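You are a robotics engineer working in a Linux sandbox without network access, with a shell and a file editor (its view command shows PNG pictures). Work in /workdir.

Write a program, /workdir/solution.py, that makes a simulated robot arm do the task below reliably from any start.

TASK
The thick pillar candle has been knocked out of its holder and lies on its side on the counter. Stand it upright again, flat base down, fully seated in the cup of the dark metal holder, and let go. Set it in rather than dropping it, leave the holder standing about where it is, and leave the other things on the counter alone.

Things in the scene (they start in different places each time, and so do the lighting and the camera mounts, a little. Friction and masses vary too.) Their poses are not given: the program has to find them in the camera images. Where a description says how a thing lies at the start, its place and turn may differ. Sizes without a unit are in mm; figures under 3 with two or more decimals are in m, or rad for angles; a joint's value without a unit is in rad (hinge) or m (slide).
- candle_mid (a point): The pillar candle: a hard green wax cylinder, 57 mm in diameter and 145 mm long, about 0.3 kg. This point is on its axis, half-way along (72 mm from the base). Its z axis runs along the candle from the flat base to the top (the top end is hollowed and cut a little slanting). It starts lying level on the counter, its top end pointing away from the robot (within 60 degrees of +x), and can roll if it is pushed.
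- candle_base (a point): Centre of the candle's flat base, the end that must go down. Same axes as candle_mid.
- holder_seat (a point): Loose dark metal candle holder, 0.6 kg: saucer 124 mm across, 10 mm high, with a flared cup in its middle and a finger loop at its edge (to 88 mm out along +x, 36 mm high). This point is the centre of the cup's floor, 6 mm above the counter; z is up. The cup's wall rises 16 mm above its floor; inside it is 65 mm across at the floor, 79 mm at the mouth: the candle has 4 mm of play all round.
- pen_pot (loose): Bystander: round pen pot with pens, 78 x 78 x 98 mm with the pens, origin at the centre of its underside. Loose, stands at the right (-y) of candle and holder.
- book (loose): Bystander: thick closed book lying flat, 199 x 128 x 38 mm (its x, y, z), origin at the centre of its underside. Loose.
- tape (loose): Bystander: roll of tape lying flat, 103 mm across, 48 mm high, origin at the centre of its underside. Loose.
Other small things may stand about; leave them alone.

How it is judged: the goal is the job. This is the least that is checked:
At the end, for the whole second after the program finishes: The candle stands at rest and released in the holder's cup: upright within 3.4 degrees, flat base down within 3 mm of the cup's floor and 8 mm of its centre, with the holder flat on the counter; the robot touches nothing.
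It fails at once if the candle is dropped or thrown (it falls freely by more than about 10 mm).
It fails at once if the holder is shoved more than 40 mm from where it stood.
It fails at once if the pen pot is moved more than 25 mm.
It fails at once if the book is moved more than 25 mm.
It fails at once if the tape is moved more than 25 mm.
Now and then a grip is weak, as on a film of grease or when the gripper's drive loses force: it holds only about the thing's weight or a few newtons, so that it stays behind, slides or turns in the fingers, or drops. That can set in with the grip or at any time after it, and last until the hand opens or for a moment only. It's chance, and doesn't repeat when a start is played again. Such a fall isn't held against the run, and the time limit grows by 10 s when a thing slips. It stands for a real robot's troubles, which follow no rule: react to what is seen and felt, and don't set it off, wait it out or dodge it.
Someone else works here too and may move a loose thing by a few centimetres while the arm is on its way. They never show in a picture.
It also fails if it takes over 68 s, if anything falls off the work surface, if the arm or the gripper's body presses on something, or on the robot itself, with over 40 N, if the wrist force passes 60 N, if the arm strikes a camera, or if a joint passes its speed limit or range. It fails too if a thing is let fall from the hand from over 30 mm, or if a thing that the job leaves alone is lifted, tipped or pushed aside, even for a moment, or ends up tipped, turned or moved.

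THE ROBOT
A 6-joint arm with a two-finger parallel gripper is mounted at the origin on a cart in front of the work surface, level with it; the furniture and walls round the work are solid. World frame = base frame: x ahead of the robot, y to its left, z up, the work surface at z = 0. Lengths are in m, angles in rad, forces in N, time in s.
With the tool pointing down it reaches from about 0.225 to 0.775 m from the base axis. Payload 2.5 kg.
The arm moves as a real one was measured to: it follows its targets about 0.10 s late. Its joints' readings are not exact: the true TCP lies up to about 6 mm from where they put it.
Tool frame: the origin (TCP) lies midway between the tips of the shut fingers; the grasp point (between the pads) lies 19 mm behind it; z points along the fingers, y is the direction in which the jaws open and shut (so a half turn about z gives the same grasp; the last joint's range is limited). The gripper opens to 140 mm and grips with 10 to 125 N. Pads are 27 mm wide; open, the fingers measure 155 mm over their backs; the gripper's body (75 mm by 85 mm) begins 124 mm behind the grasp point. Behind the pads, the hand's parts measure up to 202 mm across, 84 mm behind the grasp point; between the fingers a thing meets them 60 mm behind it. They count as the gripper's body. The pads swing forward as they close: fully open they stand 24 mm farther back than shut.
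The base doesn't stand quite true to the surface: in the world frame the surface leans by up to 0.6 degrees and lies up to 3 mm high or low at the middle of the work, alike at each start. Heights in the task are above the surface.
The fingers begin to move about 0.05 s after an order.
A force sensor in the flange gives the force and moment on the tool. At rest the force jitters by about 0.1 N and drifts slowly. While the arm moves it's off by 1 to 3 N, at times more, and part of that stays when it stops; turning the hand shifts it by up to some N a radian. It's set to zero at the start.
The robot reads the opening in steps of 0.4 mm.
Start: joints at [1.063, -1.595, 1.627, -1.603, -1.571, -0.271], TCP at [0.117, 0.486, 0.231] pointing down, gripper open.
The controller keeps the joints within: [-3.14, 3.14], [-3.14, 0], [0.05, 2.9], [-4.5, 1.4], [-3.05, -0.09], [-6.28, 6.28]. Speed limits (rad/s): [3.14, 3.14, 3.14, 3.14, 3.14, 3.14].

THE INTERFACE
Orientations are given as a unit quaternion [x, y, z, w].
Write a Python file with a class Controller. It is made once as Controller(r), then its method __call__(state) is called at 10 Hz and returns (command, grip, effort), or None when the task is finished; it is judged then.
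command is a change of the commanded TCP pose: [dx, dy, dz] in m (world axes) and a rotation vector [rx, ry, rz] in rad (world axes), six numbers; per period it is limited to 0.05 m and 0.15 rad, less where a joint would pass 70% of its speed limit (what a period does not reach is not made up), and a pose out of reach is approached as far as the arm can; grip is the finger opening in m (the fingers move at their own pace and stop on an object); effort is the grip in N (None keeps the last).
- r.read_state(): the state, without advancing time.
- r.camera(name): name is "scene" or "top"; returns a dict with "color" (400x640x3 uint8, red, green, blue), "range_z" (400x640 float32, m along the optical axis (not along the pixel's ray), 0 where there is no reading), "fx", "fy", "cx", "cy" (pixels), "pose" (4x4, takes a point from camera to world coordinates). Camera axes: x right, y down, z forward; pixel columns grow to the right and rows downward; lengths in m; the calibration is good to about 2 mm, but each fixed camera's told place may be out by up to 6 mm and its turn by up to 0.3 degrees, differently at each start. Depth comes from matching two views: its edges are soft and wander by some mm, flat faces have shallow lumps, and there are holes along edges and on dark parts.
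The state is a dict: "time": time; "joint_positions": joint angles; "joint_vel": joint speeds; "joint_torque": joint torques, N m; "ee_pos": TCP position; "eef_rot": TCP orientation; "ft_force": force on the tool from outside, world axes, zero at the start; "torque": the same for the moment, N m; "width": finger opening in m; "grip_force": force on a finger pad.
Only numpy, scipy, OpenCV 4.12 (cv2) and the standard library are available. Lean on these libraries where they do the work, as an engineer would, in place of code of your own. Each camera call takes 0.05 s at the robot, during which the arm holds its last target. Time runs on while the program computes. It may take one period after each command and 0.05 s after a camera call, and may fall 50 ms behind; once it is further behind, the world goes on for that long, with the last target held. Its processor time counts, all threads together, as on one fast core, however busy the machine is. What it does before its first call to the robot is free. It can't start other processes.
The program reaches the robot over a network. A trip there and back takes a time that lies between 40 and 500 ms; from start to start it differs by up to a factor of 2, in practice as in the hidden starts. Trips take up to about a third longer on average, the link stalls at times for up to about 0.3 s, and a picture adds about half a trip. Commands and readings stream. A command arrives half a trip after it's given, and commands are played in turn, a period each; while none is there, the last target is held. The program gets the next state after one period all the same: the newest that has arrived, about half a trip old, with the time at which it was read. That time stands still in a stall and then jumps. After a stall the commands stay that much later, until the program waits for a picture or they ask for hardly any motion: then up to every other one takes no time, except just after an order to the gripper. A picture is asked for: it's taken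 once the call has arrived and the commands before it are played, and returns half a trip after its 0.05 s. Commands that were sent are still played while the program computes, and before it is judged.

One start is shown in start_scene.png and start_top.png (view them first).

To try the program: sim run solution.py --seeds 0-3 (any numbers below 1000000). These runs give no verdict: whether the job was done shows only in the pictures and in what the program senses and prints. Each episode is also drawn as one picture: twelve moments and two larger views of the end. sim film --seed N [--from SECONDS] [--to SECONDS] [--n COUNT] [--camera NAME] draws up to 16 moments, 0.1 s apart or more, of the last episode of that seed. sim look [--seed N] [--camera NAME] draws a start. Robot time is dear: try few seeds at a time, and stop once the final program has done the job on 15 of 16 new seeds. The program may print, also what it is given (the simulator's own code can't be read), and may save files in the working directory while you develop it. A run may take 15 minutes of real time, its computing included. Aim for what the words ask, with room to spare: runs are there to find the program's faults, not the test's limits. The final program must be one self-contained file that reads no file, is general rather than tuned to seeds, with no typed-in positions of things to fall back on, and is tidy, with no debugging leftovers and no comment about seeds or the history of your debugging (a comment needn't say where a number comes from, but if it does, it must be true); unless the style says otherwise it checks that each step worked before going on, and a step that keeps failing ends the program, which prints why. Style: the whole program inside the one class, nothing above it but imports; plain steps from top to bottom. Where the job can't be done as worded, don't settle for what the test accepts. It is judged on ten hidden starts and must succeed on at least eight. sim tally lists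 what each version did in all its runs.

View /workdir/start_scene.png

View /workdir/start_top.png

```bash
cd /workdir; ls -la; sim --help; sim run --help; sim look --help; sim film --help; nproc; python3 -c "import matplotlib; print(1)"
```

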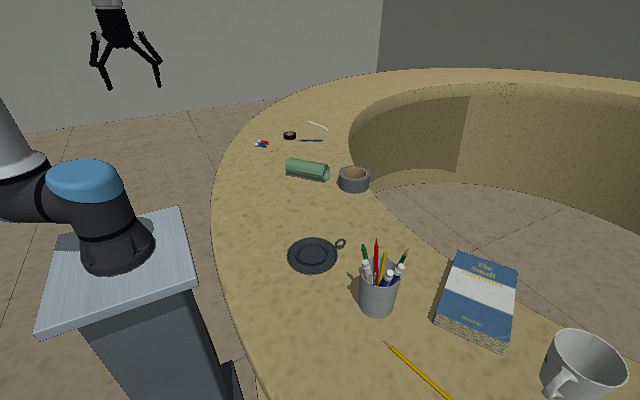

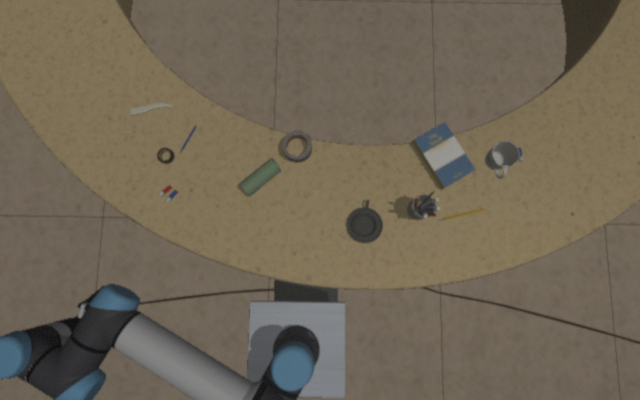

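```text
total 672
drwxr-xr-x  3 agent agent   4096 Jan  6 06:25 .
drwxr-xr-x 23 root  root    4096 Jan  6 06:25 ..
drwxr-xr-x  2 agent agent   4096 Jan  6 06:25 pics
-rw-r--r--  1 agent agent 349854 Jan  1  1970 start_scene.png
-rw-r--r--  1 agent agent 321002 Jan  1  1970 start_top.png
usage: sim [-h] {run,look,film,tally} ...

positional arguments:
  {run,look,film,tally}

options:
  -h, --help            show this help message and exit
usage: sim run [-h] [--seeds SEEDS] [--film] program

positional arguments:
  program

options:
  -h, --help     show this help message and exit
  --seeds SEEDS
  --film
usage: sim look [-h] [--seed SEED] [--camera CAMERA]

options:
  -h, --help       show this help message and exit
  --seed SEED
  --camera CAMERA
usage: sim film [-h] [--seed SEED] [--from START] [--to STOP] [--n N]
                [--camera CAMERA]

options:
  -h, --help       show this help message and exit
  --seed SEED
  --from START
  --to STOP
  --n N
  --camera CAMERA
4
Traceback (most recent call last):
  File "<string>", line 1, in <module>
    import matplotlib; print(1)
    ^^^^^^^^^^^^^^^^^
ModuleNotFoundError: No module named 'matplotlib'
```

```bash
cd /workdir; mkdir -p data; cat > grab.py <<'E'
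import numpy as np, pickle, glob, time
class Controller:
    def __init__(s,r):
        s.r=r
    def __call__(s,st):
        d={'st':st}
        for n in ('scene','top'):
            d[n]=[s.r.camera(n) for _ in range(2)]
            print(s.r.read_state()['time'])
        k=len(glob.glob('/workdir/data/g*.pkl'))
        pickle.dump(d,open(f'/workdir/data/g{k}.pkl','wb'))
        print(st)
        for n in ('scene','top'):
            print({k:v for k,v in d[n][0].items() if k not in('color','range_z')})
        return None
E
sim run grab.py --seeds 0-5; ls data pics
```

```text
seed 0: ran (2.22 s)
  peaks (forces smoothed over 0.04 s; joint_speed as a share of its limit): {'wrist_N': 0.03, 'joint_speed': 0.0}
  printed:
    0.4
    0.8583
    {'time': 0.0, 'joint_positions': array([ 1.062696, -1.5945  ,  1.627212, -1.6035  , -1.5708  , -0.27132 ]), 'joint_vel': array([ 0.0012507 , -0.00076566, -0.00280725, -0.00076244, -0.00239946,
           -0.00046276]), 'joint_torque': array([ 1.67269585e-01, -2.23830618e+01, -2.37280649e+01, -2.69187686e+00,
            3.21033568e-04,  1.29140328e-02]), 'ee_pos': array([0.11729217, 0.48605234, 0.23119296]), 'eef_rot': array([ 7.85676145e-01,  6.18638017e-01, -3.13379256e-06,  3.29944411e-06]), 'ft_force': array([0., 0., 0.]), 'torque': array([-6.57360591e-05, -9.24927352e-04,  5.59498174e-04]), 'grip_force': 0.0, 'width': 0.13986}
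    {'fx': 309.7088518328368, 'fy': 309.7088518328368, 'cx': 322.62599773999585, 'cy': 198.37272735455971, 'pose': array([[ 0.8851708 , -0.27268808,  0.37697992,  0.17990707],
           [-0.46483238, -0.48332456,  0.74184111, -0.73228879],
           [-0.02008758, -0.83188857, -0.55457903,  0.52079142],
           [ 0.        ,  0.        ,  0.        ,  1.        ]])}
    {'fx': 401.940455851349, 'fy': 401.940455851349, 'cx': 321.5719403085124, 'cy': 195.190878711353, 'pose': array([[ 0.00260291, -0.98837251,  0.15202959,  0.32778942],
           [-0.99997299, -0.00361747, -0.00639725, -0.06213644],
           [ 0.00687283, -0.15200883, -0.98835524,  1.34725379],
           [ 0.        ,  0.        ,  0.        ,  1.        ]])}
seed 1: ran (2.33 s)
  peaks (forces smoothed over 0.04 s; joint_speed as a share of its limit): {'wrist_N': 0.03, 'joint_speed': 0.0}
  printed:
    0.45
    0.9583
    {'time': 0.0, 'joint_positions': array([ 1.062696, -1.5945  ,  1.6272  , -1.603512, -1.5708  , -0.271296]), 'joint_vel': array([-0.00055937,  0.00051031, -0.00242119,  0.00021801,  0.00263739,
            0.00182113]), 'joint_torque': array([  0.17429315, -22.42553324, -23.71203473,  -2.68706692,
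             0.03611156,   0.03011985]), 'ee_pos': array([0.11729626, 0.48605968, 0.23120006]), 'eef_rot': array([ 7.85683568e-01,  6.18628588e-01,  7.93897070e-06, -1.32596859e-06]), 'ft_force': array([0., 0., 0.]), 'torque': array([0.01072043, 0.00714654, 0.00403958]), 'grip_force': 0.0, 'width': 0.13986}
    {'fx': 309.7088518328368, 'fy': 309.7088518328368, 'cx': 322.62599773999585, 'cy': 198.37272735455971, 'pose': array([[ 0.88280102, -0.25631742,  0.39365433,  0.19606303],
           [-0.46971978, -0.49071205,  0.73386989, -0.71389121],
           [ 0.00506729, -0.83276832, -0.55359846,  0.52346443],
           [ 0.        ,  0.        ,  0.        ,  1.        ]])}
    {'fx': 401.940455851349, 'fy': 401.940455851349, 'cx': 321.5719403085124, 'cy': 195.190878711353, 'pose': array([[-0.01921689, -0.99163009,  0.12767331,  0.32759092],
           [-0.99977525,  0.01791531, -0.01133522, -0.07284832],
           [ 0.00895303, -0.12786244, -0.9917515 ,  1.3428199 ],
           [ 0.        ,  0.        ,  0.        ,  1.        ]])}
seed 2: ran (2.54 s)
  peaks (forces smoothed over 0.04 s; joint_speed as a share of its limit): {'wrist_N': 0.03, 'joint_speed': 0.0}
  printed:
    0.525
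    1.1583
    {'time': 0.0, 'joint_positions': array([ 1.06272 , -1.5945  ,  1.627212, -1.6035  , -1.570812, -0.271284]), 'joint_vel': array([-0.00088579, -0.00112393,  0.00147851,  0.00127135,  0.00136909,
           -0.00238743]), 'joint_torque': array([ 1.67385938e-01, -2.24540830e+01, -2.37293307e+01, -2.69252254e+00,
            3.25991558e-03, -2.33719315e-02]), 'ee_pos': array([0.11728411, 0.48605315, 0.23119296]), 'eef_rot': array([ 7.85679857e-01,  6.18633302e-01, -8.20868772e-07,  8.83585832e-06]), 'ft_force': array([0., 0., 0.]), 'torque': array([-0.00016457,  0.00155744,  0.00117446]), 'grip_force': 0.0, 'width': 0.13986}
    {'fx': 309.7088518328368, 'fy': 309.7088518328368, 'cx': 322.62599773999585, 'cy': 198.37272735455971, 'pose': array([[ 0.88798704, -0.25057967,  0.38560192,  0.17519347],
           [-0.45972583, -0.50459248,  0.73077945, -0.73254782],
           [ 0.01145336, -0.82619384, -0.56326953,  0.52935834],
           [ 0.        ,  0.        ,  0.        ,  1.        ]])}
    {'fx': 401.940455851349, 'fy': 401.940455851349, 'cx': 321.5719403085124, 'cy': 195.190878711353, 'pose': array([[-0.02915352, -0.98854754,  0.148067  ,  0.31369931],
           [-0.99957205,  0.02918862, -0.00193634, -0.08023523],
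           [-0.00240771, -0.14806009, -0.98897544,  1.37164617],
           [ 0.        ,  0.        ,  0.        ,  1.        ]])}
seed 3: ran (2.22 s)
  peaks (forces smoothed over 0.04 s; joint_speed as a share of its limit): {'wrist_N': 0.03, 'joint_speed': 0.0}
  printed:
    0.4
    0.8583
    {'time': 0.0, 'joint_positions': array([ 1.062708, -1.5945  ,  1.6272  , -1.6035  , -1.570788, -0.271296]), 'joint_vel': array([-0.00131685,  0.00135671,  0.00010045,  0.00179239, -0.00073403,
           -0.00177275]), 'joint_torque': array([ 1.40277836e-01, -2.25020495e+01, -2.37366274e+01, -2.65618582e+00,
            1.85437044e-02, -4.68609027e-03]), 'ee_pos': array([0.11728482, 0.48605949, 0.23119886]), 'eef_rot': array([ 7.85679857e-01,  6.18633302e-01,  8.98564151e-08, -4.54960581e-06]), 'ft_force': array([0., 0., 0.]), 'torque': array([-0.0084396 ,  0.00132187,  0.00643372]), 'grip_force': 0.0, 'width': 0.13986}
    {'fx': 309.7088518328368, 'fy': 309.7088518328368, 'cx': 322.62599773999585, 'cy': 198.37272735455971, 'pose': array([[ 0.90199796, -0.21568386,  0.37400556,  0.18472229],
           [-0.43070791, -0.50940381,  0.74498218, -0.72085135],
           [ 0.02983923, -0.83305956, -0.55237794,  0.53362066],
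           [ 0.        ,  0.        ,  0.        ,  1.        ]])}
    {'fx': 401.940455851349, 'fy': 401.940455851349, 'cx': 321.5719403085124, 'cy': 195.190878711353, 'pose': array([[-1.24044334e-02, -9.90770113e-01,  1.34984121e-01,
             3.28978188e-01],
           [-9.99922983e-01,  1.22370374e-02, -2.06977764e-03,
            -8.06853922e-02],
           [ 3.98868091e-04, -1.34999399e-01, -9.90845600e-01,
             1.36665169e+00],
           [ 0.00000000e+00,  0.00000000e+00,  0.00000000e+00,
             1.00000000e+00]])}
seed 4: ran (2.38 s)
  peaks (forces smoothed over 0.04 s; joint_speed as a share of its limit): {'wrist_N': 0.03, 'joint_speed': 0.0}
  printed:
    0.4667
    1.0083
    {'time': 0.0, 'joint_positions': array([ 1.062708, -1.5945  ,  1.6272  , -1.603488, -1.5708  , -0.271296]), 'joint_vel': array([-0.00034429,  0.00066872, -0.00093052, -0.00084143, -0.00142505,
            0.00015987]), 'joint_torque': array([ 1.61737500e-01, -2.24792130e+01, -2.37367724e+01, -2.67967848e+00,
           -2.57055318e-02, -1.77651113e-02]), 'ee_pos': array([0.11728641, 0.48605388, 0.23119766]), 'eef_rot': array([ 7.85679857e-01,  6.18633302e-01, -3.13373317e-06,  3.29950051e-06]), 'ft_force': array([0., 0., 0.]), 'torque': array([ 0.00149712, -0.00280011,  0.01310315]), 'grip_force': 0.0, 'width': 0.13986}
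    {'fx': 309.7088518328368, 'fy': 309.7088518328368, 'cx': 322.62599773999585, 'cy': 198.37272735455971, 'pose': array([[ 0.88494389, -0.26525823,  0.38276936,  0.19114548],
           [-0.46558587, -0.5219454 ,  0.71470469, -0.70998701],
           [ 0.01020341, -0.81068555, -0.58539288,  0.54507346],
           [ 0.        ,  0.        ,  0.        ,  1.        ]])}
    {'fx': 401.940455851349, 'fy': 401.940455851349, 'cx': 321.5719403085124, 'cy': 195.190878711353, 'pose': array([[-0.03271459, -0.98755074,  0.15386129,  0.32980022],
           [-0.99942664,  0.03097927, -0.01366316, -0.07465777],
           [ 0.00872655, -0.15422006, -0.98799799,  1.33943871],
           [ 0.        ,  0.        ,  0.        ,  1.        ]])}
seed 5: ran (2.13 s)
  peaks (forces smoothed over 0.04 s; joint_speed as a share of its limit): {'wrist_N': 0.03, 'joint_speed': 0.0}
  printed:
    0.3667
    0.7833
    {'time': 0.0, 'joint_positions': array([ 1.062708, -1.5945  ,  1.6272  , -1.603512, -1.570788, -0.27132 ]), 'joint_vel': array([ 0.00065304,  0.00281135, -0.00146211, -0.00200927,  0.00058978,
           -0.00050392]), 'joint_torque': array([ 1.64941190e-01, -2.25385744e+01, -2.37692132e+01, -2.66475034e+00,
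           -3.43984406e-02,  1.50374761e-02]), 'ee_pos': array([0.11728682, 0.4860631 , 0.23120006]), 'eef_rot': array([ 7.85672433e-01,  6.18642731e-01,  5.62628672e-06, -6.86229667e-06]), 'ft_force': array([0., 0., 0.]), 'torque': array([-0.01261035, -0.0044352 , -0.00107584]), 'grip_force': 0.0, 'width': 0.13986}
    {'fx': 309.7088518328368, 'fy': 309.7088518328368, 'cx': 322.62599773999585, 'cy': 198.37272735455971, 'pose': array([[ 0.87276112, -0.26485303,  0.41004988,  0.1868029 ],
           [-0.48812351, -0.4651705 ,  0.73847941, -0.70462319],
           [-0.0048454 , -0.84467111, -0.53526372,  0.52196551],
           [ 0.        ,  0.        ,  0.        ,  1.        ]])}
    {'fx': 401.940455851349, 'fy': 401.940455851349, 'cx': 321.5719403085124, 'cy': 195.190878711353, 'pose': array([[-0.01973647, -0.98700372,  0.15948084,  0.30404965],
           [-0.99978848,  0.01856051, -0.00886004, -0.0743304 ],
           [ 0.00578485, -0.15962197, -0.98716126,  1.36930019],
           [ 0.        ,  0.        ,  0.        ,  1.        ]])}
6 run
data:
g0.pkl
g1.pkl
g2.pkl
g3.pkl
g4.pkl
g5.pkl

pics:
```

```bash
cd /workdir; cat > v.py <<'E'
import numpy as np,cv2,pickle
def cloud(c):
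    v,u=np.mgrid[:400,:640];z=c['range_z']
    P=np.stack([(u-c['cx'])/c['fx']*z,(v-c['cy'])/c['fy']*z,z],-1)
    return P@c['pose'][:3,:3].T+c['pose'][:3,3]
if __name__=='__main__':
  rows=[];rows2=[]
  for k in range(6):
    d=pickle.load(open(f'data/g{k}.pkl','rb'))
    for n,R,sl in(('top',rows,np.s_[110:270,200:480]),('scene',rows2,np.s_[140:320,230:500])):
        c=d[n][0];P=cloud(c)
        h=cv2.applyColorMap(np.clip((P[...,2]+.01)/.08*255,0,255).astype('u1'),cv2.COLORMAP_TURBO);h[c['range_z']==0]=0
        R.append(cv2.resize(np.hstack([c['color'][...,::-1][sl],h[sl]]),None,fx=1.8,fy=1.8,interpolation=cv2.INTER_NEAREST))
  for R,n in((rows,'t'),(rows2,'s')):
    cv2.imwrite(f'pics/{n}.png',np.hstack([np.vstack(R[:3]),np.vstack(R[3:])]))
E
python3 v.py
```

View /workdir/pics/t.png

View /workdir/pics/s.png

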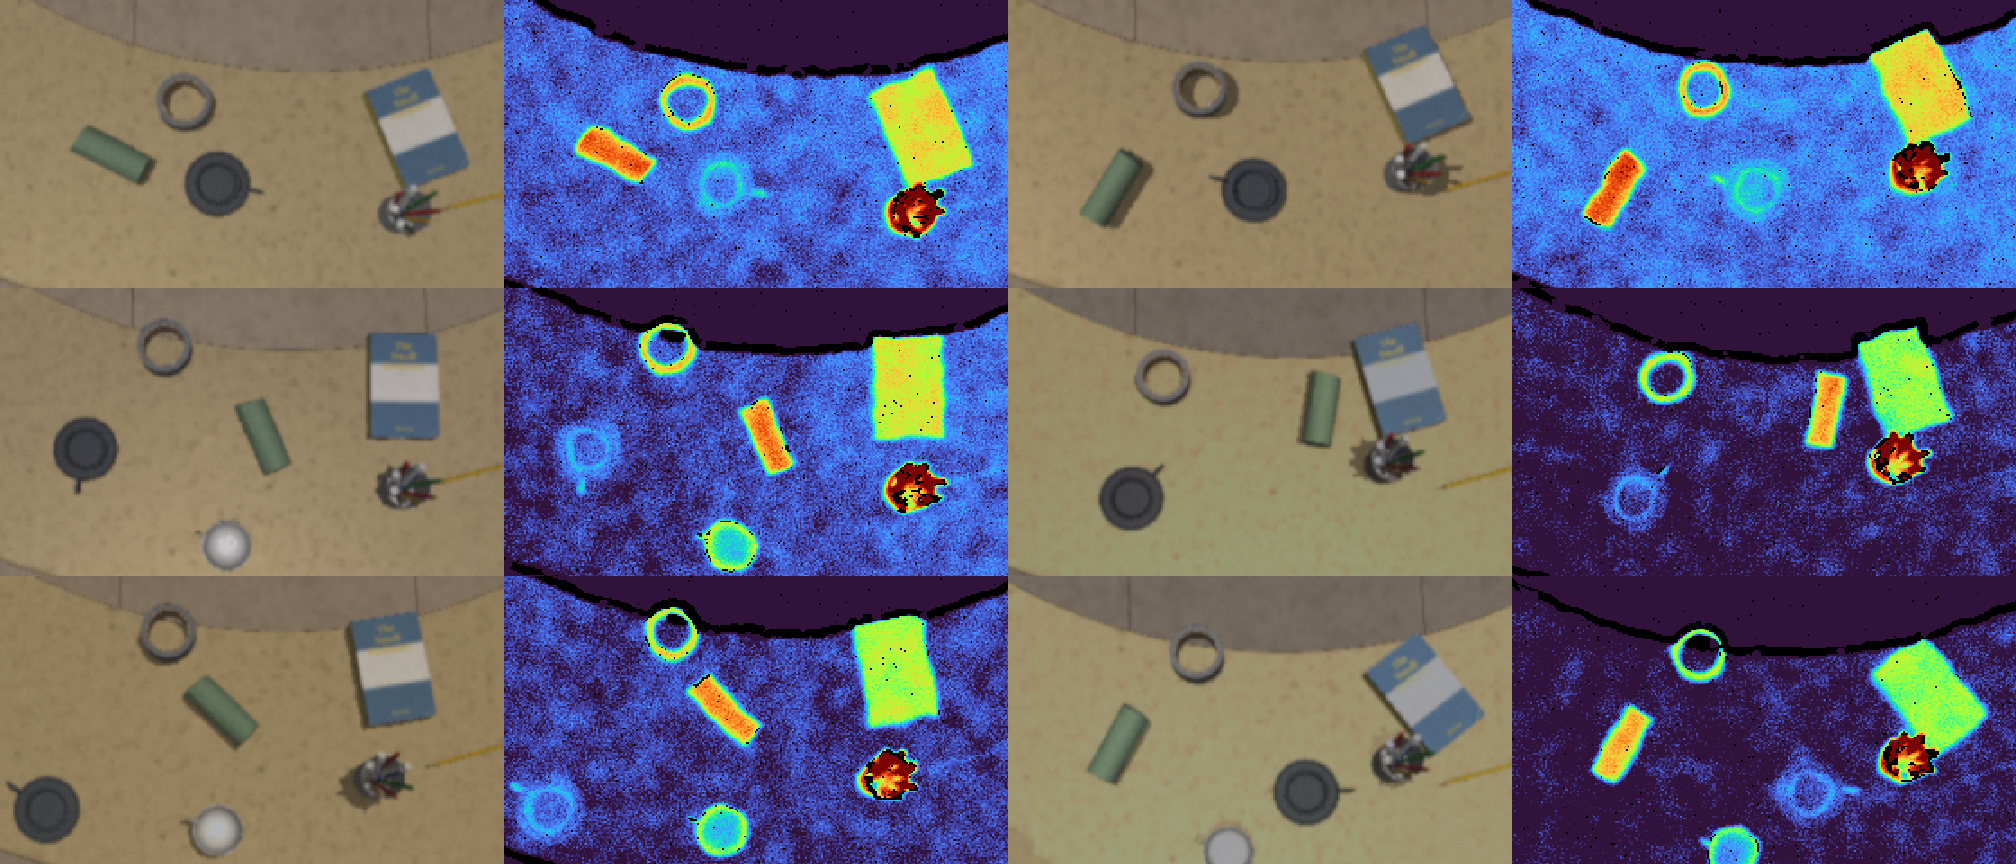

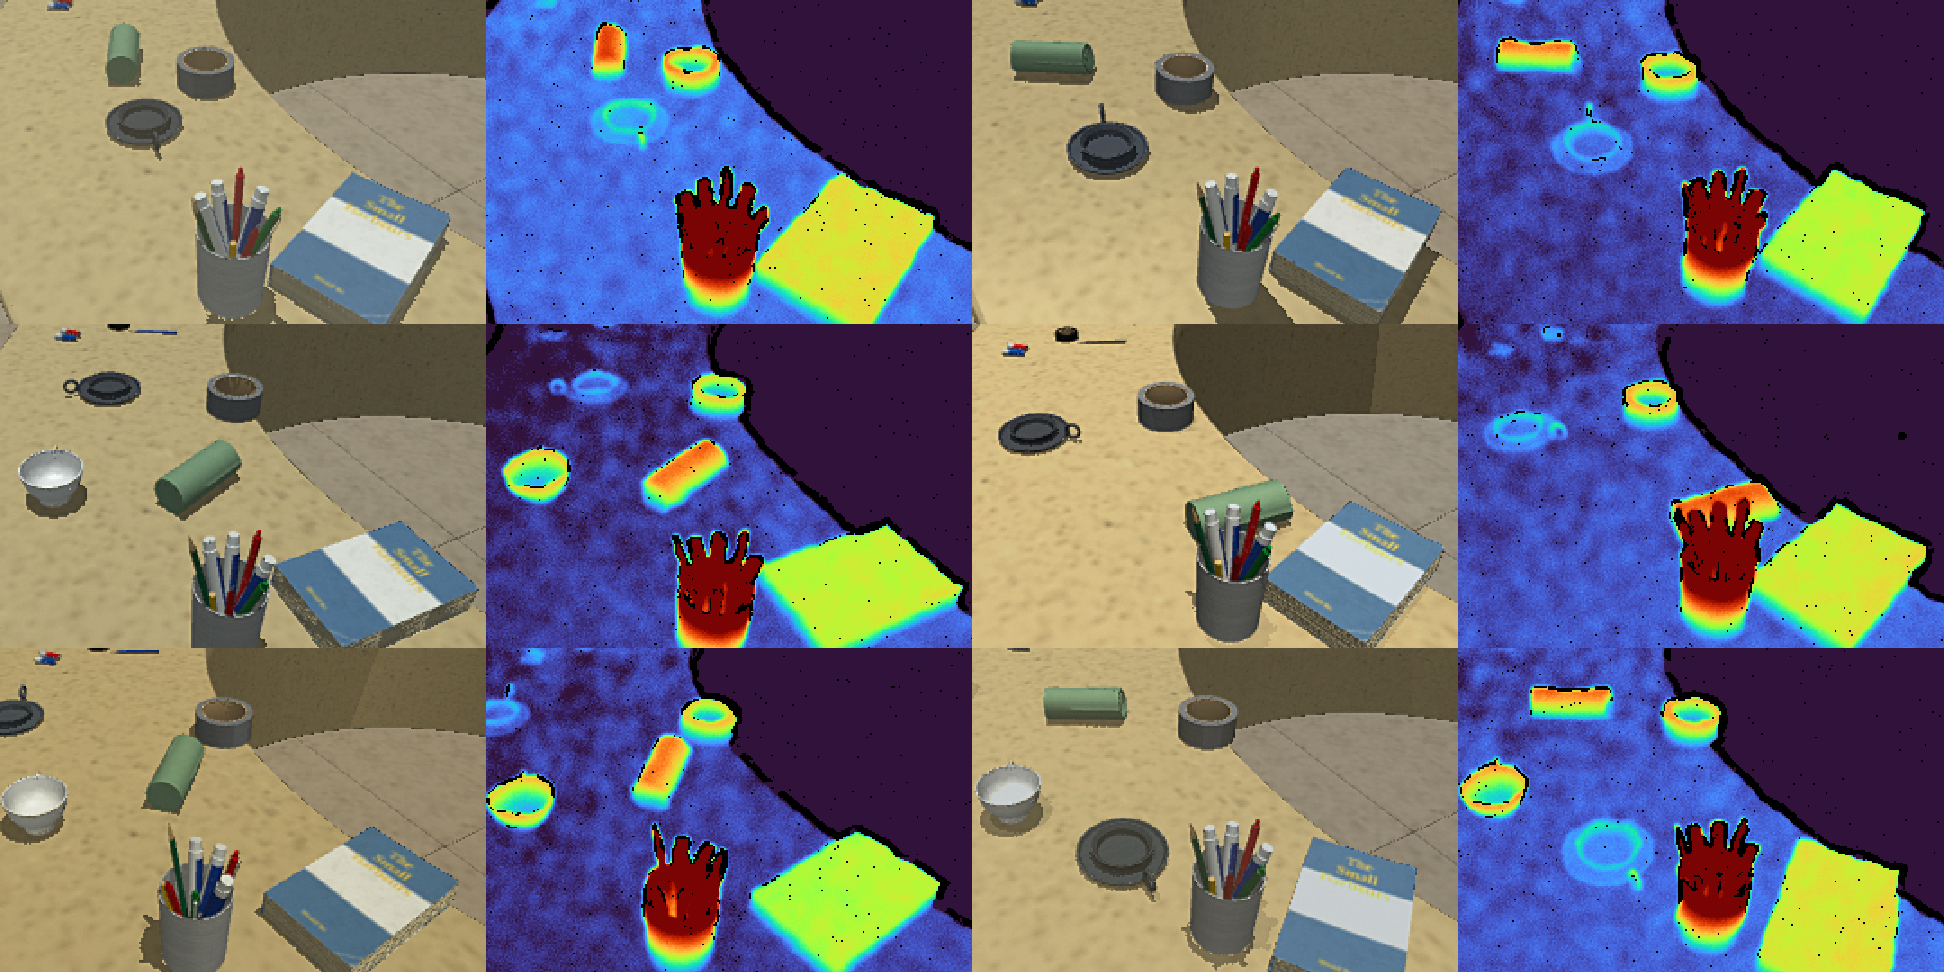

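```bash
cd /workdir; cat > a.py <<'E'
import numpy as np,cv2,pickle
from v import cloud
from scipy.spatial.transform import Rotation as Ro
np.set_printoptions(precision=4,suppress=True,linewidth=160)
q=np.array([ 1.062696, -1.5945  ,  1.627212, -1.6035  , -1.5708  , -0.27132 ])
for d,a in(([.1625,0,0,.1333,.0997,.0996],[0,-.425,-.3922,0,0,0]),([.089159,0,0,.10915,.09465,.0823],[0,-.425,-.39225,0,0,0])):
    T=np.diag([-1.,-1,1,1])
    for t,dd,aa,al in zip(q,d,a,[np.pi/2,0,0,np.pi/2,-np.pi/2,0]):
        c,s,ca,sa=np.cos(t),np.sin(t),np.cos(al),np.sin(al)
        T=T@np.array([[c,-s*ca,s*sa,aa*c],[s,c*ca,-c*sa,aa*s],[0,sa,ca,dd],[0,0,0,1]])
    print(T)
print(Ro.from_quat([ 7.85676145e-01,  6.18638017e-01,0,0]).as_matrix())
tiles=[]
for k in range(6):
    d=pickle.load(open(f'data/g{k}.pkl','rb'));row=[]
    for n in('top','scene'):
        c=d[n][0];P=cloud(c);ok=c['range_z']>0
        m=ok&(abs(P[...,2])<.02)&(P[...,0]>.28)&(P[...,0]<.7)&(abs(P[...,1])<.45)
        p=P[m];A=np.c_[p[:,0]-.45,p[:,1],np.ones(len(p))];w=np.ones(len(p),bool)
        for i in range(4):
            co=np.linalg.lstsq(A[w],p[w,2],rcond=None)[0];r=p[:,2]-A@co;w=abs(r)<.005
        dd=(cloud(d[n][1])-P)[m][:,2]
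        col=c['color'].astype(float)
        g=ok&(col[...,1]>col[...,0]*1.12)&(col[...,1]>col[...,2]*1.12)&(P[...,2]>.01)&(P[...,2]<.07)
        nl,lab,st,ce=cv2.connectedComponentsWithStats(g.astype('u1'));i=1+np.argmax(st[1:,4]);u,v=ce[i].astype(int)
        print(k,n,co*1e3,r[w].std(),np.median(abs(dd)),np.median(col[m],0),np.median(col[lab==i],0),st[i,4])
        row.append(cv2.resize(c['color'][v-30:v+30,u-35:u+35,::-1],None,fx=4.5,fy=4.5,interpolation=cv2.INTER_CUBIC))
    tiles.append(np.vstack(row))
cv2.imwrite('pics/c.png',np.hstack(tiles))
E
python3 a.py
```

View /workdir/pics/c.png

```text
[[ 0.9721 -0.2346 -0.      0.1179]
 [-0.2346 -0.9721 -0.      0.4856]
 [ 0.      0.     -1.      0.475 ]
 [ 0.      0.      0.      1.    ]]
[[ 0.9721 -0.2346 -0.      0.1365]
 [-0.2346 -0.9721 -0.      0.4695]
 [ 0.      0.     -1.      0.4189]
 [ 0.      0.      0.      1.    ]]
[[ 0.2346  0.9721  0.    ]
 [ 0.9721 -0.2346  0.    ]
 [ 0.      0.     -1.    ]]
0 top [ 8.4188 -4.7475 -1.2608] 0.002507235565580385 0.0029098962654116045 [149. 131. 100.] [ 93. 109.  88.] 588
0 scene [ 1.2384 -0.1357  0.8466] 0.0015651375203784873 0.001160763232687101 [186. 171. 125.] [105. 127. 100.] 429
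1 top [ 5.0793 -8.6204 -4.6698] 0.0025214029683844263 0.00300502837621619 [149. 131. 101.] [ 91. 107.  88.] 559
1 scene [ 7.9663 -8.0051 -6.9291] 0.001665373940926035 0.0012300220412275742 [180. 165. 120.] [ 94. 121.  94.] 943
2 top [ 0.5475  0.0285 -5.6987] 0.002506115754097934 0.002929456821218368 [146. 127.  92.] [ 91. 106.  83.] 572
2 scene [ 5.8441 -1.396  -6.1907] 0.0016404475201147579 0.0011784344131657853 [178. 158. 107.] [101. 126.  93.] 759
3 top [ 8.6116 -3.1306  1.1933] 0.0025221843655715832 0.00307395342403749 [151. 132.  99.] [ 95. 110.  88.] 584
3 scene [ 7.8183  0.1974 -4.4519] 0.001654236953455447 0.0011618965461914765 [188. 170. 123.] [76. 96. 75.] 648
4 top [  8.4243  -4.8095 -10.1307] 0.0025344654698996006 0.0030454668979246202 [153. 143. 106.] [ 99. 115.  91.] 539
4 scene [ 5.5235 -6.6396 -3.8772] 0.0015509849357237268 0.001126672798252848 [211. 187. 131.] [128. 159. 121.] 731
5 top [  3.5598  -5.0751 -10.8314] 0.002510464837895759 0.0030110023401186403 [158. 148. 111.] [102. 121.  97.] 620
5 scene [ 4.987  -5.4668 -2.7206] 0.001699162827834242 0.0012022295720006682 [193. 173. 123.] [115. 138. 106.] 504
```

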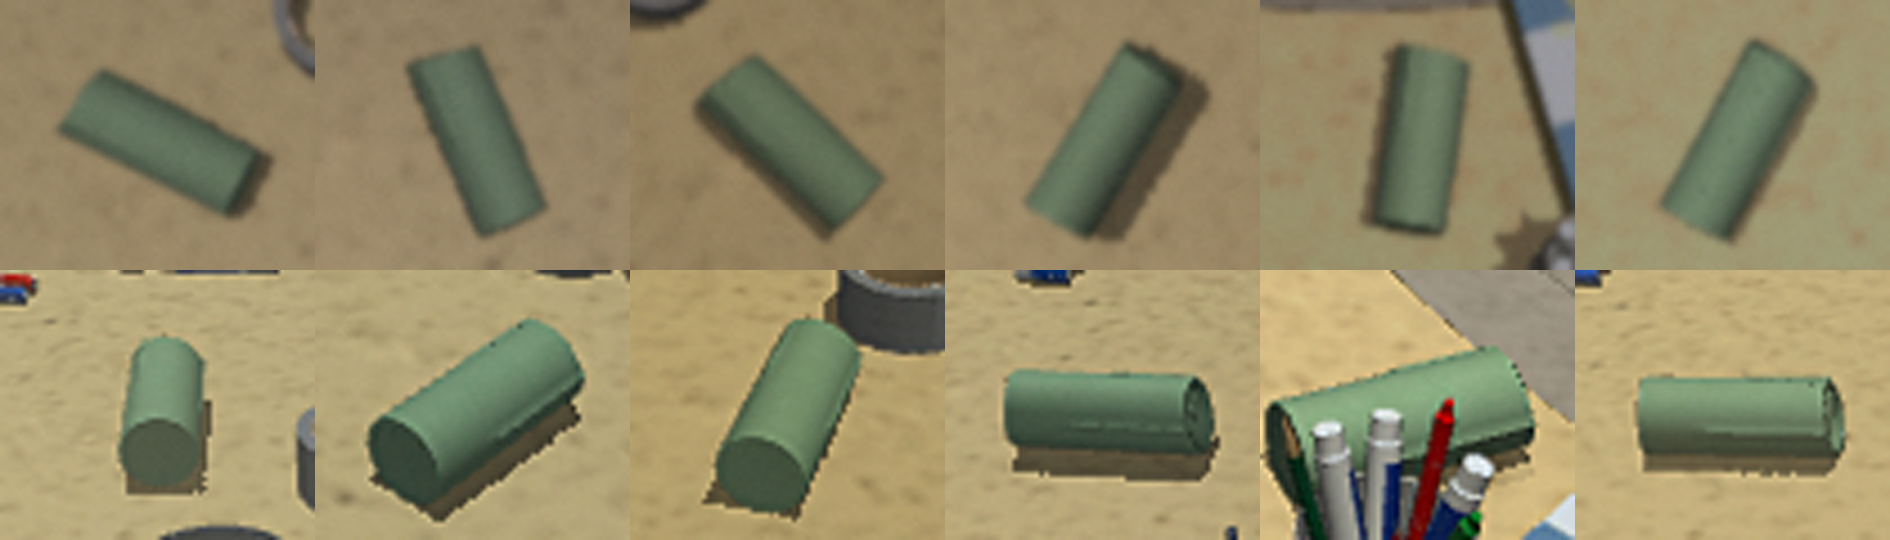

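```bash
cd /workdir; cat > solution.py <<'E'
from types import SimpleNamespace

import cv2
import numpy as np
from scipy.optimize import least_squares
from scipy.spatial import cKDTree
from scipy.spatial.transform import Rotation, Slerp


class Controller:
    """Stands the fallen candle in its holder.

    The hand takes the candle at a slant, so that it still points downward once the candle is
    upright. Poses are 4x4 matrices in the counter frame, in which the counter top is z = 0.
    A hand pose is the tool frame moved back to the grasp point.
    """

    class StepFailed(Exception):
        """A step did not have the effect it should have had."""

    UP = np.array([0.0, 0.0, 1.0])
    RADIUS, HALF = 0.0285, 0.0725                # candle
    SAUCER, FLOOR, RIM = 0.062, 0.006, 0.022     # holder: radius, cup floor and cup rim heights
    PAD_SETBACK = 0.019                          # from the TCP to the grasp point
    DH_D = (0.163, 0.0, 0.0, 0.134, 0.1, 0.3242)  # arm, out to the grasp point
    DH_A = (0.0, -0.425, -0.392, 0.0, 0.0, 0.0)
    DH_ALPHA = (np.pi / 2, 0.0, 0.0, np.pi / 2, -np.pi / 2, 0.0)
    Q_LOW = np.array([-2.9, -2.9, 0.45, -4.3, -2.75, -6.0])   # joint ranges, less a margin
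    Q_HIGH = np.array([2.9, -0.2, 2.6, 1.2, -0.4, 6.0])
    GRID = 0.002                                 # cell size of the holder search
    GRID_X, GRID_Y = np.arange(0.15, 0.85, GRID), np.arange(-0.6, 0.6, GRID)
    PERIOD = 0.1
    EFFORT = 40.0
    TRIES = 5

    def __init__(self, r):
        self.r = r
        self.state = None
        self.to_counter = np.eye(4)   # world frame to counter frame
        self.camera_fix = {"top": np.eye(4), "scene": np.eye(4)}
        self.counter_colour = {}
        self.target = None            # commanded hand pose
        self.opening = 0.14           # commanded finger opening
        self.holder = None            # centre of the holder, on the counter
        self.candle = None            # .mid and .axis (base to top), as last seen
        self.relief = None            # the top camera's points, without the robot and the candle
        self.obstacles = None
        self.steps = self.job()

    def __call__(self, state):
        self.state = state
        return next(self.steps, None)

    #JOB

    # ------------------------------------------------------------------ seeing

    def picture(self, name):
        """One camera's picture as points in the counter frame, with the candle's pixels marked."""
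        shot = self.r.camera(name)
        view = SimpleNamespace(name=name, colour=shot["color"].astype(np.float32), depth=shot["range_z"])
        view.lens = np.array([[shot["fx"], 0, shot["cx"]], [0, shot["fy"], shot["cy"]], [0, 0, 1]])
        red, green, blue = cv2.split(view.colour)
        view.green = (green > 1.07 * red + 2) & (green > 1.1 * blue)
        self.unproject(view, self.camera_fix[name] @ shot["pose"])
        return view

    def unproject(self, view, pose):
        rows, cols = np.indices(view.depth.shape, dtype=np.float32)
        view.pose, view.eye = pose, pose[:3, 3]
        view.rays = cv2.transform(cv2.merge([cols, rows, np.ones_like(cols)]), pose[:3, :3] @ np.linalg.inv(view.lens))
        view.points = view.rays * view.depth[..., None] + view.eye.astype(np.float32)

    def project(self, view, points):
        """Pixel columns, rows and depths of the points."""
        seen = (points - view.eye) @ (view.pose[:3, :3] @ view.lens.T)
        return seen[..., 0] / seen[..., 2], seen[..., 1] / seen[..., 2], seen[..., 2]

    def in_reach(self, view):
        x, y, z = cv2.split(view.points)
        return (view.depth > 0) & (x > 0.15) & (x < 0.85) & (abs(y) < 0.65) & (z > -0.03) & (z < 0.4)

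    def level_cameras(self, views):
        """Fit the counter top in each view; their mean plane defines the counter frame."""
        planes = []
        for view in views:
            x, y, z = cv2.split(view.points)
            near = self.in_reach(view) & (abs(z) < 0.025) & (x > 0.28) & (abs(y) < 0.45)
            self.counter_colour[view.name] = np.median(view.colour[near], axis=0)
            points = view.points[near].astype(float)
            design = np.c_[points[:, :2], np.ones(len(points))]
            plane = np.array([0, 0, np.median(points[:, 2])])
            for band in (0.01, 0.006, 0.005):
                flat = abs(design @ plane - points[:, 2]) < band
                plane = np.linalg.lstsq(design[flat], points[flat, 2], rcond=None)[0]
            normal = self.unit(np.array([-plane[0], -plane[1], 1]))
            planes.append((normal, points[flat].mean(axis=0)))
        normal, spot = np.mean(planes, axis=0)
        self.to_counter = self.turn_about(spot, np.cross(normal, self.UP))
        self.to_counter[2, 3] -= spot[2]
        for view, (own_normal, own_spot) in zip(views, planes):
            fix = self.to_counter @ self.turn_about(view.eye, np.cross(own_normal, normal))
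            fix[2, 3] -= self.apply(fix, own_spot)[2]
            self.camera_fix[view.name] = fix
            self.unproject(view, fix @ view.pose)

    def align_cameras(self, views):
        """Shift both cameras along the counter until they agree on the holder and the candle."""
        gaps, weights = [], []
        for find in (self.find_holder, self.find_candle):
            top, scene = (find([view]) for view in views)
            if top and scene and np.linalg.norm(top.mid - scene.mid) < 0.025:
                gaps.append((top.mid - scene.mid)[:2])
                weights.append(min(top.seen, scene.seen, 1.0) ** 2)
        if not gaps:
            return
        gap = np.average(gaps, axis=0, weights=weights)
        for view, share in zip(views, (-0.5, 0.5)):
            shift = self.shifted(np.eye(4), [*(share * gap), 0])
            self.camera_fix[view.name] = shift @ self.camera_fix[view.name]
            self.unproject(view, shift @ view.pose)

    def find_holder(self, views):
        """Match a dark low disc with counter around it; what is hidden counts neither way."""
        x, y = np.meshgrid(self.GRID_X, self.GRID_Y, indexing="ij")
        cells = np.dstack([x, y, np.full_like(x, 0.008)])
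        votes = np.zeros(x.shape, np.float32)
        for view in views:
            counter = self.counter_colour[view.name]
            red, _, blue = cv2.split(view.colour)
            warmth = (red - blue) / (counter[0] - counter[2])
            bright = (red + blue) / (counter[0] + counter[2])
            dark = np.clip(2 - 4 * warmth / np.maximum(bright, 0.75), -1, 1)
            dark[bright > 0.85] = -1
            height = view.points[..., 2]
            dark[(height > 0.032) | (height < -0.02) | view.green] = 0
            cols, rows, _ = self.project(view, cells)
            votes += cv2.remap(dark.astype(np.float32), cols.astype(np.float32), rows.astype(np.float32), cv2.INTER_LINEAR)
        offsets = np.arange(-38, 39) * self.GRID
        radius = np.hypot(*np.meshgrid(offsets, offsets))
        disc = np.clip((self.SAUCER - radius) / self.GRID, -1, 1) * (radius < self.SAUCER + 0.012)
        edge = disc * (radius > self.SAUCER - 0.012)
        match = cv2.filter2D(votes, -1, disc / abs(disc).sum(), borderType=cv2.BORDER_CONSTANT)
        _, seen, _, (j, i) = cv2.minMaxLoc(match)
        if seen < 0.3:
            return None
        near = np.hypot(x - x[i, j], y - y[i, j]) < 0.012
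        match = cv2.filter2D(votes, -1, edge / abs(edge).sum(), borderType=cv2.BORDER_CONSTANT)[near]
        weights = np.maximum(match - 0.9 * match.max(), 0)
        return SimpleNamespace(mid=np.average(cells[near], axis=0, weights=weights) * [1, 1, 0], seen=seen)

    def find_candle(self, views, guess=None):
        """Fit the candle's cylinder to the green points. Which way its axis points is left open."""
        clouds = []
        for view in views:
            inner = cv2.erode(view.green.astype(np.uint8), np.ones((3, 3), np.uint8)) > 0
            clouds.append(view.points[inner & self.in_reach(view) & (view.points[..., 2] > 0.004)])
        points = np.vstack(clouds).astype(float)
        if len(points) < 60:
            return None
        points = points[np.linalg.norm(points - np.median(points, axis=0), axis=1) < 0.13]
        if len(points) < 60:
            return None
        seen = len(points) / 450
        points = points[::1 + len(points) // 600]
        centre = points.mean(axis=0)
        behind = centre + 0.02 * self.unit(centre - np.mean([view.eye for view in views], axis=0))
        starts = [(behind, np.linalg.svd(points - centre, full_matrices=False)[2][0])]
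        if guess:
            starts.append((guess.mid, guess.axis))

        def misfit(values):
            axis = self.unit(values[3:])
            along = (points - values[:3]) @ axis
            side = np.linalg.norm(points - values[:3] - np.outer(along, axis), axis=1) - self.RADIUS
            return np.append(np.maximum(side, abs(along) - self.HALF), 0.01 * (values[3:] @ values[3:] - 1))

        fit = min((least_squares(misfit, np.r_[mid, axis], loss="cauchy", f_scale=0.002, x_scale=[1, 1, 1, 15, 15, 15],
                                 max_nfev=25) for mid, axis in starts), key=lambda result: result.cost)
        if np.median(abs(fit.fun)) > 0.004:
            return None
        mid, axis = fit.x[:3], self.unit(fit.x[3:])
        return SimpleNamespace(mid=mid + axis * self.outline_shift(views, mid, axis), axis=axis, seen=seen)

    def outline_shift(self, views, mid, axis):
        """The shift along its axis at which the cylinder best covers the green pixels and no others."""
        shifts = np.arange(-0.05, 0.05, 0.0005)[:, None]
        score = np.zeros(len(shifts))
        for view in views:
            col, row, depth = self.project(view, mid)
            size = 0.13 * view.lens[0, 0] / depth
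            box = tuple(slice(max(int(c - size), 0), max(int(c + size), 0)) for c in (row, col))
            rays, depth, green = view.rays[box].reshape(-1, 3), view.depth[box].ravel(), view.green[box].ravel()
            eye = view.eye - mid
            ray_across, eye_across = rays - np.outer(rays @ axis, axis), eye - (eye @ axis) * axis
            square = (ray_across ** 2).sum(axis=1)
            nearest = -(ray_across @ eye_across) / square
            chord = nearest ** 2 - (eye_across @ eye_across - (self.RADIUS - 0.003) ** 2) / square
            half_chord = np.sqrt(np.maximum(chord, 0))
            use = (chord > 0) & (green | (depth > nearest - half_chord - 0.004))
            along = eye @ axis + nearest[use] * (rays[use] @ axis)
            covered = abs(along - shifts) < self.HALF + half_chord[use] * abs(rays[use] @ axis)
            score += covered @ np.where(green[use], 1.0, -1.0)
        return shifts[score >= score.max() - 2].mean()

    def end_roughness(self, views, candle, sign):
        """How unevenly one end of the candle is shaded (None if out of sight). The base is even."""
        view = next(view for view in views if view.name == "scene")
        normal = sign * candle.axis
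        centre = candle.mid + self.HALF * normal
        if normal @ self.unit(view.eye - centre) < 0.3:
            return None
        offset = view.eye - centre
        with np.errstate(divide="ignore", invalid="ignore"):
            on_face = offset - view.rays * ((offset @ normal) / (view.rays @ normal))[..., None]
        face = np.linalg.norm(on_face, axis=2) < 0.7 * self.RADIUS
        shades = view.colour[face & view.green][:, 1]
        if len(shades) < max(25, 0.7 * face.sum()):
            return None
        return np.mean(abs(shades - np.median(shades))) / np.median(shades)

    def map_obstacles(self, top, candle):
        """Keep the points of everything that stands on the counter, except the candle."""
        hidden = (top.depth == 0).astype(np.uint8)
        centres, radii = self.arm_spheres(self.state["joint_positions"][None])
        centres = np.vstack([centres[0], self.apply(self.hand(), self.finger_points(self.state["width"]))])
        radii = np.pad(radii, (0, len(centres) - len(radii)))
        for col, row, depth, radius in zip(*self.project(top, centres), radii):
            cv2.circle(hidden, (round(col), round(row)), round((radius + 0.025) * top.lens[0, 0] / depth), 1, -1)
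        points = top.points.copy()
        points[..., 2] = cv2.medianBlur(np.where(self.in_reach(top), points[..., 2], 0).astype(np.float32), 3)
        points[hidden > 0] = 0 if self.relief is None else self.relief[hidden > 0]
        raised = points[..., 2] > 0.013
        raised[raised] = self.distance_to_candle(points[raised], candle) > 0.011
        raised &= cv2.boxFilter(raised.astype(np.uint8), -1, (3, 3), normalize=False) > 2
        self.relief = points * raised[..., None]
        tops = np.vstack([points[raised], self.holder + self.ring(self.SAUCER, 0.01, 60), self.holder + self.ring(0.042, self.RIM, 40)])
        walls = np.vstack([tops[tops[:, 2] > drop] - drop * self.UP for drop in np.arange(0, 0.25, 0.01)])
        self.obstacles = cKDTree(walls)

    def distance_to_candle(self, points, candle):
        along = (points - candle.mid) @ candle.axis
        side = np.linalg.norm(points - candle.mid - along[:, None] * candle.axis, axis=1)
        return np.maximum(side - self.RADIUS, abs(along) - self.HALF)

    #PLAN

    # ------------------------------------------------------------------ geometry

    @staticmethod
    def unit(vector):
        return vector / np.linalg.norm(vector)

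    @staticmethod
    def apply(pose, points):
        """The points moved by one pose, or by each of a stack of poses."""
        if pose.ndim == 2:
            return points @ pose[:3, :3].T + pose[:3, 3]
        return points @ pose[:, :3, :3].transpose(0, 2, 1) + pose[:, None, :3, 3]

    @staticmethod
    def shifted(pose, offset):
        moved = pose.copy()
        moved[:3, 3] += offset
        return moved

    @staticmethod
    def turn_about(point, rotvec):
        pose = np.eye(4)
        pose[:3, :3] = Rotation.from_rotvec(rotvec).as_matrix()
        pose[:3, 3] = point - pose[:3, :3] @ point
        return pose

    @staticmethod
    def ring(radius, height, count):
        angles = np.linspace(0, 2 * np.pi, count, endpoint=False)
        return np.c_[radius * np.cos(angles), radius * np.sin(angles), np.full(count, height)]
E
cat > t1.py <<'E'
import numpy as np,pickle,time,glob
from solution import Controller
np.set_printoptions(precision=1,suppress=True,linewidth=160)
class R:
    def __init__(s,d): s.d=d;s.i=0
    def camera(s,n): return s.d[n][s.i]
Controller.job=lambda s:None
for k in range(6):
    d=pickle.load(open(f'data/g{k}.pkl','rb'));r=R(d);c=Controller(r);c.state=d['st']
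    t=time.time();V=[c.picture(n) for n in('top','scene')];t1=time.time();c.level_cameras(V);t2=time.time()
    H=[c.find_holder([v]) for v in V];t3=time.time();C=[c.find_candle([v]) for v in V];t4=time.time()
    print(k,'holder',H[0].mid*1e3,(H[0].mid-H[1].mid)*1e3,round(H[0].seen,2),round(H[1].seen,2),'times',np.diff([t,t1,t2,t3,t4])*1e3)
    print('   candle',C[0].mid*1e3,(C[0].mid-C[1].mid)*1e3,[np.degrees([np.arctan(x.axis[1]/x.axis[0]),np.arcsin(x.axis[2]*np.sign(x.axis[0]))]) for x in C],[round(x.seen,2) for x in C])
    c.align_cameras(V);x=c.find_candle(V);x.axis*=np.sign(x.axis[0]);print('   fused',x.mid*1e3,np.degrees([np.arctan(x.axis[1]/x.axis[0]),np.arcsin(x.axis[2])]),[c.end_roughness(V,x,s) for s in(-1,1)])
E
OMP_NUM_THREADS=1 python3 t1.py
```

```text
0 holder [474.8 -62.9   0. ] [-2.2  3.5  0. ] 0.93 0.92 times [194.3 118.7 204.1 101.2]
   candle [524.3 133.6  27.3] [-3.5  2.2 -0.3] [array([62.2, -0.2]), array([64.1, -1. ])] [1.04, 0.85]
   fused [526.4 132.8  27.3] [63.7 -0.4] [np.float32(0.011007269), None]
1 holder [508.3 172.9   0. ] [ 4.5 -4.9  0. ] 0.93 0.86 times [104.   58.2 124.9  64.9]
   candle [ 524.5 -160.3   26.3] [ 1.4 -3.3 -2.2] [array([20.4,  0.6]), array([22. ,  0.2])] [1.01, 1.87]
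   fused [ 525.7 -158.7   27.8] [21.5 -0.2] [np.float32(0.019366423), None]
2 holder [362.4 232.4   0. ] [-2.2  3.6  0. ] 0.93 0.88 times [118.8  66.6 138.   67.2]
   candle [535.7 -88.2  26.8] [-6.8  5.8 -0.6] [array([42.3,  0.5]), array([44.8,  0. ])] [1.0, 1.51]
   fused [539.5 -92.1  27.1] [44.8  0.3] [np.float32(0.013798112), None]
3 holder [ 447.7 -127.2    0. ] [ 5.9 -1.9  0. ] 0.94 0.91 times [ 20.4  68.3 163.9  54. ]
   candle [454.8 138.2  27.6] [ 3.3  0.5 -0.4] [array([-30.3,   1. ]), array([-31.9,   0.3])] [1.02, 1.39]
   fused [453.2 137.6  27.7] [-31.3   1.1] [None, None]
4 holder [421.6  96.8   0. ] [-0.5 -0.3  0. ] 0.92 0.87 times [ 53.8  75.3 140.5  84.4]
   candle [ 584.4 -268.8   27.1] [-3.6 -1.6  0.2] [array([-14.9,   2.1]), array([-6.5, -0.4])] [1.0, 1.33]
   fused [ 587.5 -267.4   26.8] [-8.  -0.1] [np.float32(0.14028127), None]
5 holder [ 420.2 -235.2    0. ] [-0.4 -0.9  0. ] 0.93 0.95 times [ 40.1  64.5 116.4  58. ]
   candle [517.6 106.5  28.3] [ 1.  -0.2  1.9] [array([-31.8,   0.5]), array([-29.4,  -1.3])] [1.11, 1.0]
   fused [517.  106.8  27.4] [-29.7  -0.6] [None, None]
```

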